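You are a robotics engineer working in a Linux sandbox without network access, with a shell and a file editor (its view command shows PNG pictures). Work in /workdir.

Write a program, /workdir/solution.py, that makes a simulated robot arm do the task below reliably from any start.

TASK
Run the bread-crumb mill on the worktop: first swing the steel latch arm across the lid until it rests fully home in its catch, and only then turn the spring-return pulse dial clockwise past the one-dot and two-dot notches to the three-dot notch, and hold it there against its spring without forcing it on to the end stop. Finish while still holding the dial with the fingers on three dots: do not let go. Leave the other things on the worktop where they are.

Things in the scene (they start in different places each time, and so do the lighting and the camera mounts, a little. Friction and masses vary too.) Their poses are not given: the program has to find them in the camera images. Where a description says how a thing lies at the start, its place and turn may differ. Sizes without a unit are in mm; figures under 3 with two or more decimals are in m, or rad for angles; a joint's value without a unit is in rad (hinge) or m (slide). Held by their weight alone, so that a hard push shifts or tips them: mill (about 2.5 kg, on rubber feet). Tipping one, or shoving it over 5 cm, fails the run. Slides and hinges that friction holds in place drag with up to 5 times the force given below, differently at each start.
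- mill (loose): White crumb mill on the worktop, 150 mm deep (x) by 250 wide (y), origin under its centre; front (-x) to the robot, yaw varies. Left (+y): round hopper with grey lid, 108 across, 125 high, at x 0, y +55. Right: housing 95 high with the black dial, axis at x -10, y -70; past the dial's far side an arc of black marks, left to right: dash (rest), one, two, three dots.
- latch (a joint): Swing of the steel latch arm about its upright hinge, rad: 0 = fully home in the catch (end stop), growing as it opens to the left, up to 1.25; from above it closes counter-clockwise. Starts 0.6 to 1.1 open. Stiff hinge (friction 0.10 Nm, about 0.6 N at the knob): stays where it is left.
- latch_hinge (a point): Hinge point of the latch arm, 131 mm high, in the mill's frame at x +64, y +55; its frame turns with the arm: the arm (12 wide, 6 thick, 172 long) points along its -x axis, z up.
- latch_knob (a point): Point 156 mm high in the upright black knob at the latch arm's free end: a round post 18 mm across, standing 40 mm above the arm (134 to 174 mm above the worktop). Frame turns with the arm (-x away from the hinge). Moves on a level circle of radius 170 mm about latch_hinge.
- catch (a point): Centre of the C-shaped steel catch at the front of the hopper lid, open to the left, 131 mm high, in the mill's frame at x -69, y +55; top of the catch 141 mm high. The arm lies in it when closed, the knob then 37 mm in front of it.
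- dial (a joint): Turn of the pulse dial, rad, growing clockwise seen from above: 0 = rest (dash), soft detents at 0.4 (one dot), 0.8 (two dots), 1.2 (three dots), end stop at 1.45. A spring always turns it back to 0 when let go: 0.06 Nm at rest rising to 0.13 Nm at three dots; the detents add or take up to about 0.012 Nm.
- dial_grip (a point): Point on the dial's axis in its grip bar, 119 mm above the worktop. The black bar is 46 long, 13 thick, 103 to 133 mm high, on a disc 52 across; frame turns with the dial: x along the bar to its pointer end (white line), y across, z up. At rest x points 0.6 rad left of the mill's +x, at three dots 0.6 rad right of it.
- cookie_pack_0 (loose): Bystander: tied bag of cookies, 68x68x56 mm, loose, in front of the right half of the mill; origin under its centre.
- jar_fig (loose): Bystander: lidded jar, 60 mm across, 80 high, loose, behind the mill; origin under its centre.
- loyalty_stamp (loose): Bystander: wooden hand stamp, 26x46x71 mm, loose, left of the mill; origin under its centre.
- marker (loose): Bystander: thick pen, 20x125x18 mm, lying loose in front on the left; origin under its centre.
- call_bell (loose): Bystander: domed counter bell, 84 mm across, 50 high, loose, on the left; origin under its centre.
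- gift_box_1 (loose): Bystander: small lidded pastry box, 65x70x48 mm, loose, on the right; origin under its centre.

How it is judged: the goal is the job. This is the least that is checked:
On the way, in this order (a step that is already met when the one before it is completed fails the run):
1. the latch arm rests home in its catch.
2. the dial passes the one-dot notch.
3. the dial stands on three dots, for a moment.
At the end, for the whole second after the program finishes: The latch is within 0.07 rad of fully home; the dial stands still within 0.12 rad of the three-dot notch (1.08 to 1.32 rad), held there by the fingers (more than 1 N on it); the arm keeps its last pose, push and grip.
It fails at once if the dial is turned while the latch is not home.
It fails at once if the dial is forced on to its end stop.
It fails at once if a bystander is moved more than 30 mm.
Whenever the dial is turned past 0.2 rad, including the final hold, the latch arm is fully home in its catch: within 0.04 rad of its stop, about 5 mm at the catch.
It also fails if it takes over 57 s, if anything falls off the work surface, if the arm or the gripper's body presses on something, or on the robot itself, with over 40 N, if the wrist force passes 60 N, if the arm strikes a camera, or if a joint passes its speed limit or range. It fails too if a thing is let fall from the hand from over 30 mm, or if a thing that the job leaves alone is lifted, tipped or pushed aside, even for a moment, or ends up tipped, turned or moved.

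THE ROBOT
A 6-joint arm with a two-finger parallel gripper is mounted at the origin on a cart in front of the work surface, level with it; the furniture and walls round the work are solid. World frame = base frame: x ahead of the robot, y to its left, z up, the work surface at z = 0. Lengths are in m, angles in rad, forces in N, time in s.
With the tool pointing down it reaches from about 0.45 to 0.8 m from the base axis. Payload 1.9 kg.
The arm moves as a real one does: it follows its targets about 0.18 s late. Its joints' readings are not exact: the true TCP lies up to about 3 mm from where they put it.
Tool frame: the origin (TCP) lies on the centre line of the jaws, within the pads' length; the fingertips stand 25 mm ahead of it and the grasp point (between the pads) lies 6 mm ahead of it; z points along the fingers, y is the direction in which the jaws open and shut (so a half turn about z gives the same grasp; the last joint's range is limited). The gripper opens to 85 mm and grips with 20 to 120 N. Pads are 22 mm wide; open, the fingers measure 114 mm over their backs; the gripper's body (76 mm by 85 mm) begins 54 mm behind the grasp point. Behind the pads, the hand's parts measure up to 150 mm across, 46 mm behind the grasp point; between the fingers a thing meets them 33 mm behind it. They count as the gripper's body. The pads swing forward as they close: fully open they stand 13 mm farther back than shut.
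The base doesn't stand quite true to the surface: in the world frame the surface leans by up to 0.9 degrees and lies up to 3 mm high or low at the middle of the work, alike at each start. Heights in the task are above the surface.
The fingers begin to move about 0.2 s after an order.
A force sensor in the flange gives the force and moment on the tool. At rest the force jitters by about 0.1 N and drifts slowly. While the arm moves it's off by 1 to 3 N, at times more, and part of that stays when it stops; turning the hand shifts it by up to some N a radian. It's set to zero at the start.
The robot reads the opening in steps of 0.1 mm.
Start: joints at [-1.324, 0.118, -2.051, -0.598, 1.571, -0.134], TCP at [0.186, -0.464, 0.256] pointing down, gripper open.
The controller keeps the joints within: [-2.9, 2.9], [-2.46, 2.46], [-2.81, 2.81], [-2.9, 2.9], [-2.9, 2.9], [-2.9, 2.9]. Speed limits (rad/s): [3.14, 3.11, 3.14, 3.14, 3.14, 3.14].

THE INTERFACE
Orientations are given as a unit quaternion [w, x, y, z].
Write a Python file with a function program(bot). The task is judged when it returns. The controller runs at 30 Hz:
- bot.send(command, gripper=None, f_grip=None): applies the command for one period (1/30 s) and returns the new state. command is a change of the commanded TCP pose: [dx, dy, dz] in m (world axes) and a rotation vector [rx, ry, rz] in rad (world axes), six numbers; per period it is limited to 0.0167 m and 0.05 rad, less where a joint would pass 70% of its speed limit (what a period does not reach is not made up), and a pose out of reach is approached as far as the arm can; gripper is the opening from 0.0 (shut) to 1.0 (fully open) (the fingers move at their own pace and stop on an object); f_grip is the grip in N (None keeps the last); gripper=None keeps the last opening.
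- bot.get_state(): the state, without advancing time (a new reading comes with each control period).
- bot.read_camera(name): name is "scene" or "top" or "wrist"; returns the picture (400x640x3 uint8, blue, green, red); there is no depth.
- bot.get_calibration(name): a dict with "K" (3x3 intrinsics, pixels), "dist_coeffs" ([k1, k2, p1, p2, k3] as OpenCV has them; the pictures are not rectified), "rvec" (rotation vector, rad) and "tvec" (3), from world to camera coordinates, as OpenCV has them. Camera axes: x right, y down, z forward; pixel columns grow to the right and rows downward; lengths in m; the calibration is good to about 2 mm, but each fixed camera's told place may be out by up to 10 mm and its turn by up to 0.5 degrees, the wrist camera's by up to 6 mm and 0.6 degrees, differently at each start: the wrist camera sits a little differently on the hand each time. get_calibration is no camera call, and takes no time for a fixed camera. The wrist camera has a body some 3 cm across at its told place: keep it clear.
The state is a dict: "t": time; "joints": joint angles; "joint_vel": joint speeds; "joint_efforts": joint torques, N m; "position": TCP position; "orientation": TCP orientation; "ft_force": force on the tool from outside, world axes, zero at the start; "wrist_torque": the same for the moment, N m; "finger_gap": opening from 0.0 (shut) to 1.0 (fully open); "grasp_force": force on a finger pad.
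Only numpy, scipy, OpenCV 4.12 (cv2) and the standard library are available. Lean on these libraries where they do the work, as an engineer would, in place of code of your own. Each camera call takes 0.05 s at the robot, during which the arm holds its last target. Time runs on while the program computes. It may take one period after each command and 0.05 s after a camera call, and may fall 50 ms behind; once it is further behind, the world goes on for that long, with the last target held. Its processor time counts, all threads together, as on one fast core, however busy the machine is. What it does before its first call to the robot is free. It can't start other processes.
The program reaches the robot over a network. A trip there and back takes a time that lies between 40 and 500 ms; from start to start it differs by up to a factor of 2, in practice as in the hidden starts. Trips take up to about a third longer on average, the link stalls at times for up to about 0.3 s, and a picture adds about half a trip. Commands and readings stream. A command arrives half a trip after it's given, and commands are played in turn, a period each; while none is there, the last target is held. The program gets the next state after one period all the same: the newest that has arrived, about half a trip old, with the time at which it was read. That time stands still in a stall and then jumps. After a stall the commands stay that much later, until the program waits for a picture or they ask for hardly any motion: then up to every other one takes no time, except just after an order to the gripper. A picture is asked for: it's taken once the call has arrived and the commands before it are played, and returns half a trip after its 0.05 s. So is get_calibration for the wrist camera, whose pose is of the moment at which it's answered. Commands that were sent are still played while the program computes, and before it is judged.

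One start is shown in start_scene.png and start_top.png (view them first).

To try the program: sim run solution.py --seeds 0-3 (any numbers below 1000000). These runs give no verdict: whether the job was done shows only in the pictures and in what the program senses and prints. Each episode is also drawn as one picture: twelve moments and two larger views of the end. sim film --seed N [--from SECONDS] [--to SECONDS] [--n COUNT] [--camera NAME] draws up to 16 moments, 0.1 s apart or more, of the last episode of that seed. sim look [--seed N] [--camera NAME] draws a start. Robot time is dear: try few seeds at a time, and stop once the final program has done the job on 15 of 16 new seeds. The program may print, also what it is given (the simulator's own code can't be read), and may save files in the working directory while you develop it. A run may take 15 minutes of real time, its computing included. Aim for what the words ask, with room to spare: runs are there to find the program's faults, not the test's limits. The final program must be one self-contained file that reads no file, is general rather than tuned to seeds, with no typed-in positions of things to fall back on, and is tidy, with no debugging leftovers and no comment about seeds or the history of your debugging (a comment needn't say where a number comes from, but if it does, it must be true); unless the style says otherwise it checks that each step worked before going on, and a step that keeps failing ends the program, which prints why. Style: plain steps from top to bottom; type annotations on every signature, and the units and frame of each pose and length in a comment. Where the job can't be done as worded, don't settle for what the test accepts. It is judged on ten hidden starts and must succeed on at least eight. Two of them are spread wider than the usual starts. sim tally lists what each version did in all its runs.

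View /workdir/start_scene.png

View /workdir/start_top.png

```bash
cd /workdir; ls -la; sim --help; sim run --help; sim look --help; sim film --help; nproc; python3 -c "import scipy,cv2,numpy;print(scipy.__version__,cv2.__version__,numpy.__version__)"
```

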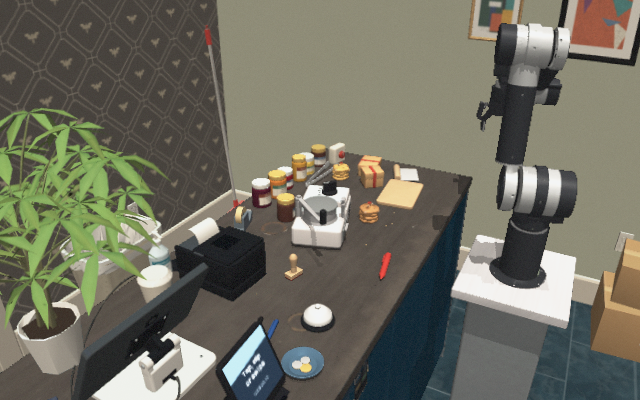

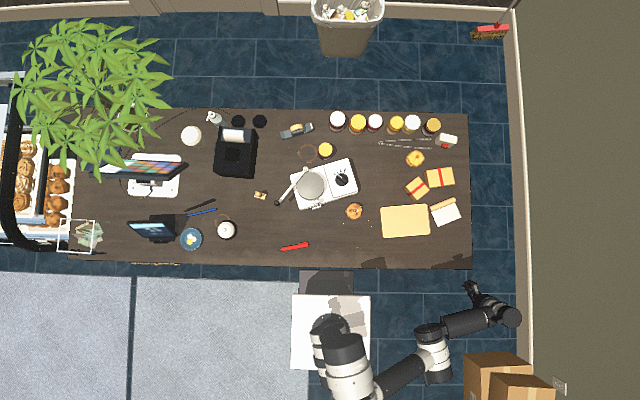

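```text
total 896
drwxr-xr-x  3 agent agent   4096 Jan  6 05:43 .
drwxr-xr-x 23 root  root    4096 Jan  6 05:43 ..
drwxr-xr-x  2 agent agent   4096 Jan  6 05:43 pics
-rw-r--r--  1 agent agent 417201 Jan  1  1970 start_scene.png
-rw-r--r--  1 agent agent 486649 Jan  1  1970 start_top.png
usage: sim [-h] {run,look,film,tally} ...

positional arguments:
  {run,look,film,tally}

options:
  -h, --help            show this help message and exit
usage: sim run [-h] [--seeds SEEDS] [--film] program

positional arguments:
  program

options:
  -h, --help     show this help message and exit
  --seeds SEEDS
  --film
usage: sim look [-h] [--seed SEED] [--camera CAMERA]

options:
  -h, --help       show this help message and exit
  --seed SEED
  --camera CAMERA
usage: sim film [-h] [--seed SEED] [--from START] [--to STOP] [--n N]
                [--camera CAMERA]

options:
  -h, --help       show this help message and exit
  --seed SEED
  --from START
  --to STOP
  --n N
  --camera CAMERA
4
1.16.1 4.12.0 2.3.5
```

```bash
cd /workdir; mkdir -p dev; cat > dev/probe.py <<'E'
import numpy as np, cv2, pickle, time
def program(bot):
    s=bot.get_state(); print(s)
    for n in ("scene","top","wrist"):
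        print(n,bot.get_calibration(n), bot.get_state()['t'])
        im=bot.read_camera(n); cv2.imwrite(f"/workdir/dev/p_{n}.png",im)
        print(bot.get_state()['t'])
E
sim run dev/probe.py --seeds 0; for s in 1 2 3 4 5 6 7 8; do sim look --seed $s --camera top; done; ls pics dev
```

```text
seed 0: ran (1.68 s)
  peaks (forces smoothed over 0.04 s; joint_speed as a share of its limit): {'wrist_N': 0.02, 'joint_speed': 0.0}
  printed:
    {'t': 0.0, 'joints': array([-1.32399272,  0.11819754, -2.05138629, -0.59755911,  1.57080343,
           -0.13400584]), 'joint_vel': array([ 1.33899313e-03, -7.96138462e-04, -2.80458030e-03, -7.76552825e-04,
           -2.18007118e-03, -9.58271695e-06]), 'joint_efforts': array([-2.18003787e-01, -2.49318183e+01,  1.52094572e+01, -4.40649152e+00,
           -1.51076651e-02,  5.34994559e-03]), 'position': array([ 0.18579871, -0.46395679,  0.25578583]), 'orientation': array([-4.11779613e-04,  8.28152017e-01, -5.60503219e-01, -4.55725461e-04]), 'ft_force': array([0., 0., 0.]), 'wrist_torque': array([-4.05021894e-05, -5.69878744e-04,  3.44725579e-04]), 'grasp_force': 0.0, 'finger_gap': 1.000526932084309}
    scene {'K': array([[506.63453617,   0.        , 329.22299517],
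           [  0.        , 506.63453617, 197.72697027],
           [  0.        ,   0.        ,   1.        ]]), 'dist_coeffs': array([-0.08409205,  0.        ,  0.        ,  0.        ,  0.        ]), 'rvec': array([ 0.49579139, -2.46051441,  1.45570676]), 'tvec': array([0.50110725, 0.16416466, 1.40622261])} 0.0
    0.1
    top {'K': array([[342.06035961,   0.        , 318.56378955],
           [  0.        , 342.06035961, 196.65224745],
           [  0.        ,   0.        ,   1.        ]]), 'dist_coeffs': array([-0.06526809,  0.        ,  0.        ,  0.        ,  0.        ]), 'rvec': array([ 2.1405885 , -2.14215833,  0.15036031]), 'tvec': array([0.06698059, 0.58039019, 1.34377861])} 0.1
    0.2083
    wrist {'K': array([[370.58011734,   0.        , 316.63517485],
           [  0.        , 370.58011734, 194.19278395],
           [  0.        ,   0.        ,   1.        ]]), 'dist_coeffs': array([-0.04106198,  0.        ,  0.        ,  0.        ,  0.        ]), 'rvec': array([-0.57619888,  2.99261459,  0.46821624]), 'tvec': array([0.01621142, 0.43649468, 0.53013322])} 0.2583
    0.3667
1 run
picture: /workdir/pics/look_1.png
picture: /workdir/pics/look_2.png
picture: /workdir/pics/look_3.png
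picture: /workdir/pics/look_4.png
picture: /workdir/pics/look_5.png
picture: /workdir/pics/look_6.png
picture: /workdir/pics/look_7.png
picture: /workdir/pics/look_8.png
dev:
p_scene.png
p_top.png
p_wrist.png
probe.py

pics:
look_1.png
look_2.png
look_3.png
look_4.png
look_5.png
look_6.png
look_7.png
look_8.png
```

```bash
cd /workdir; python3 -c "
import cv2,numpy as np
ims=[cv2.imread(f'pics/look_{i}.png') for i in range(1,9)]
print(ims[0].shape)
s=ims[0].shape[1]/640
c=[cv2.resize(i[int(100*s):int(280*s),int(210*s):int(450*s)],(480,360),interpolation=cv2.INTER_CUBIC) for i in ims]
cv2.imwrite('dev/m.png',np.vstack([np.hstack(c[:4]),np.hstack(c[4:])]))"
```

View /workdir/dev/m.png

View /workdir/dev/p_wrist.png

```text
(400, 640, 3)
```

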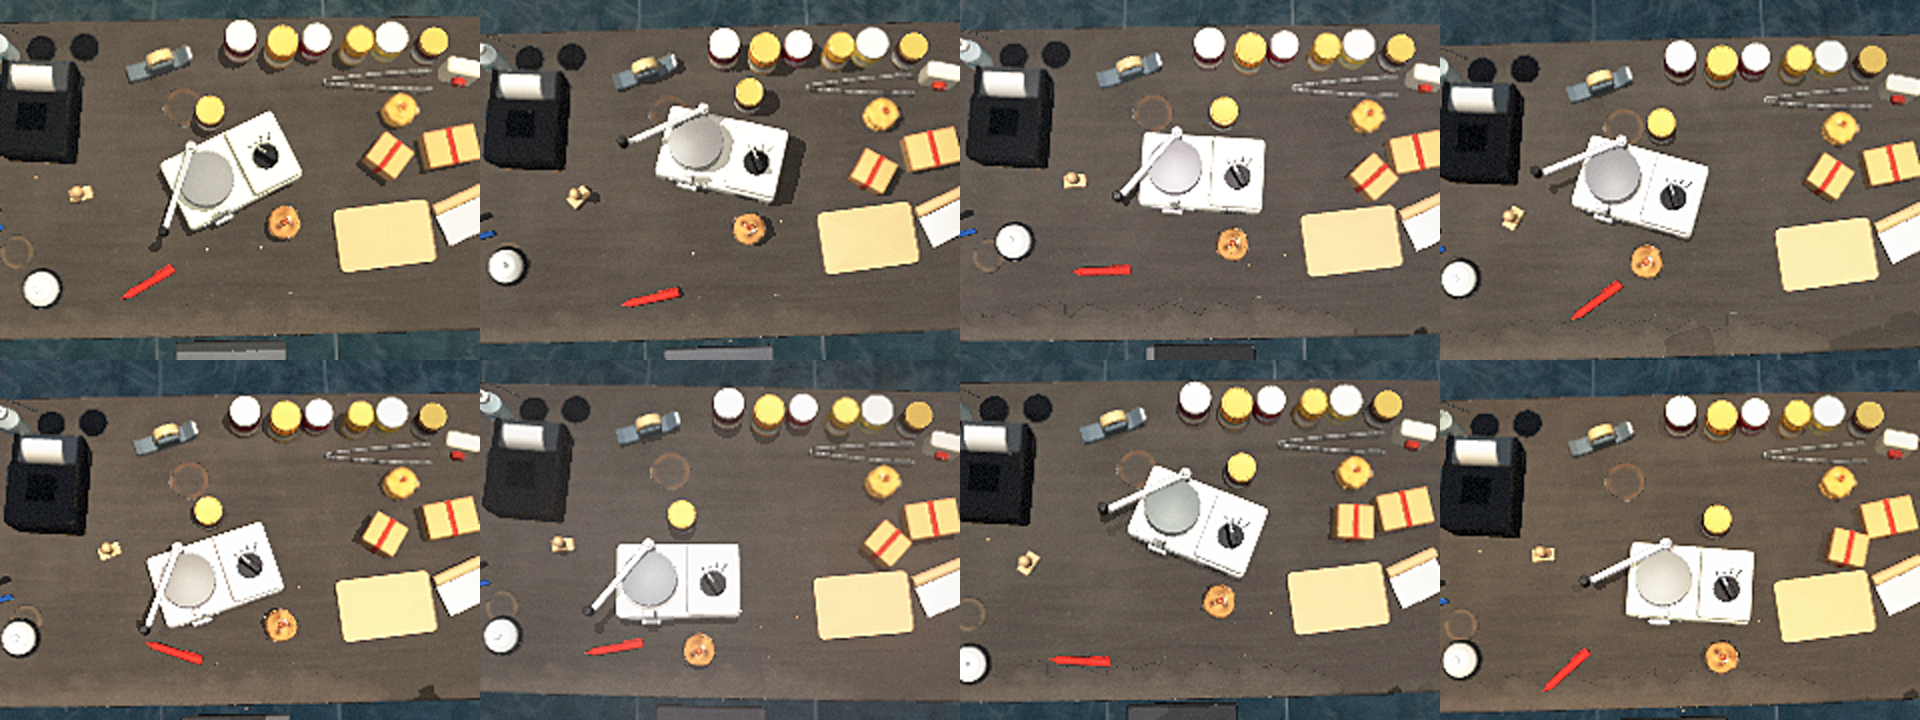

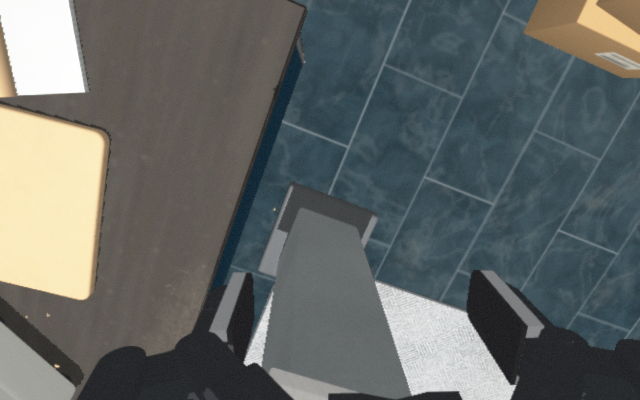

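```bash
cd /workdir; python3 -c "
import numpy as np
from scipy.spatial.transform import Rotation as R
np.set_printoptions(precision=4,suppress=True)
for r,t in [([ 0.49579139, -2.46051441,  1.45570676],[0.50110725, 0.16416466, 1.40622261]),([ 2.1405885 , -2.14215833,  0.15036031],[0.06698059, 0.58039019, 1.34377861]),([-0.57619888,  2.99261459,  0.46821624],[0.01621142, 0.43649468, 0.53013322])]:
    Rc=R.from_rotvec(r).as_matrix().T; c=-Rc@t; print(c,'\n',Rc)
Rt=R.from_quat([-4.11779613e-04,  8.28152017e-01, -5.60503219e-01, -4.55725461e-04],scalar_first=True).as_matrix()
print(Rt); print(Rt.T@(c-[ 0.18579871, -0.46395679,  0.25578583])); print(Rt.T@Rc)
"
```

```text
[-0.0359  1.2519  0.8288] 
 [[-0.9138 -0.1664  0.3706]
 [-0.4049  0.4463 -0.7981]
 [-0.0326 -0.8793 -0.4751]]
[0.3765 0.0564 1.415 ] 
 [[-0.0002 -0.9891  0.147 ]
 [-1.      0.0013  0.0073]
 [-0.0074 -0.147  -0.9891]]
[ 0.2294 -0.5303  0.3715] 
 [[-0.9285 -0.3536 -0.1132]
 [-0.3713  0.8841  0.2836]
 [-0.0002  0.3054 -0.9522]]
[[ 0.3717 -0.9284 -0.0003]
 [-0.9284 -0.3717  0.0012]
 [-0.0012 -0.0002 -1.    ]]
[ 0.0776 -0.0159 -0.1158]
[[-0.0004 -0.9526 -0.3042]
 [ 1.     -0.0004 -0.0002]
 [ 0.     -0.3042  0.9526]]
```

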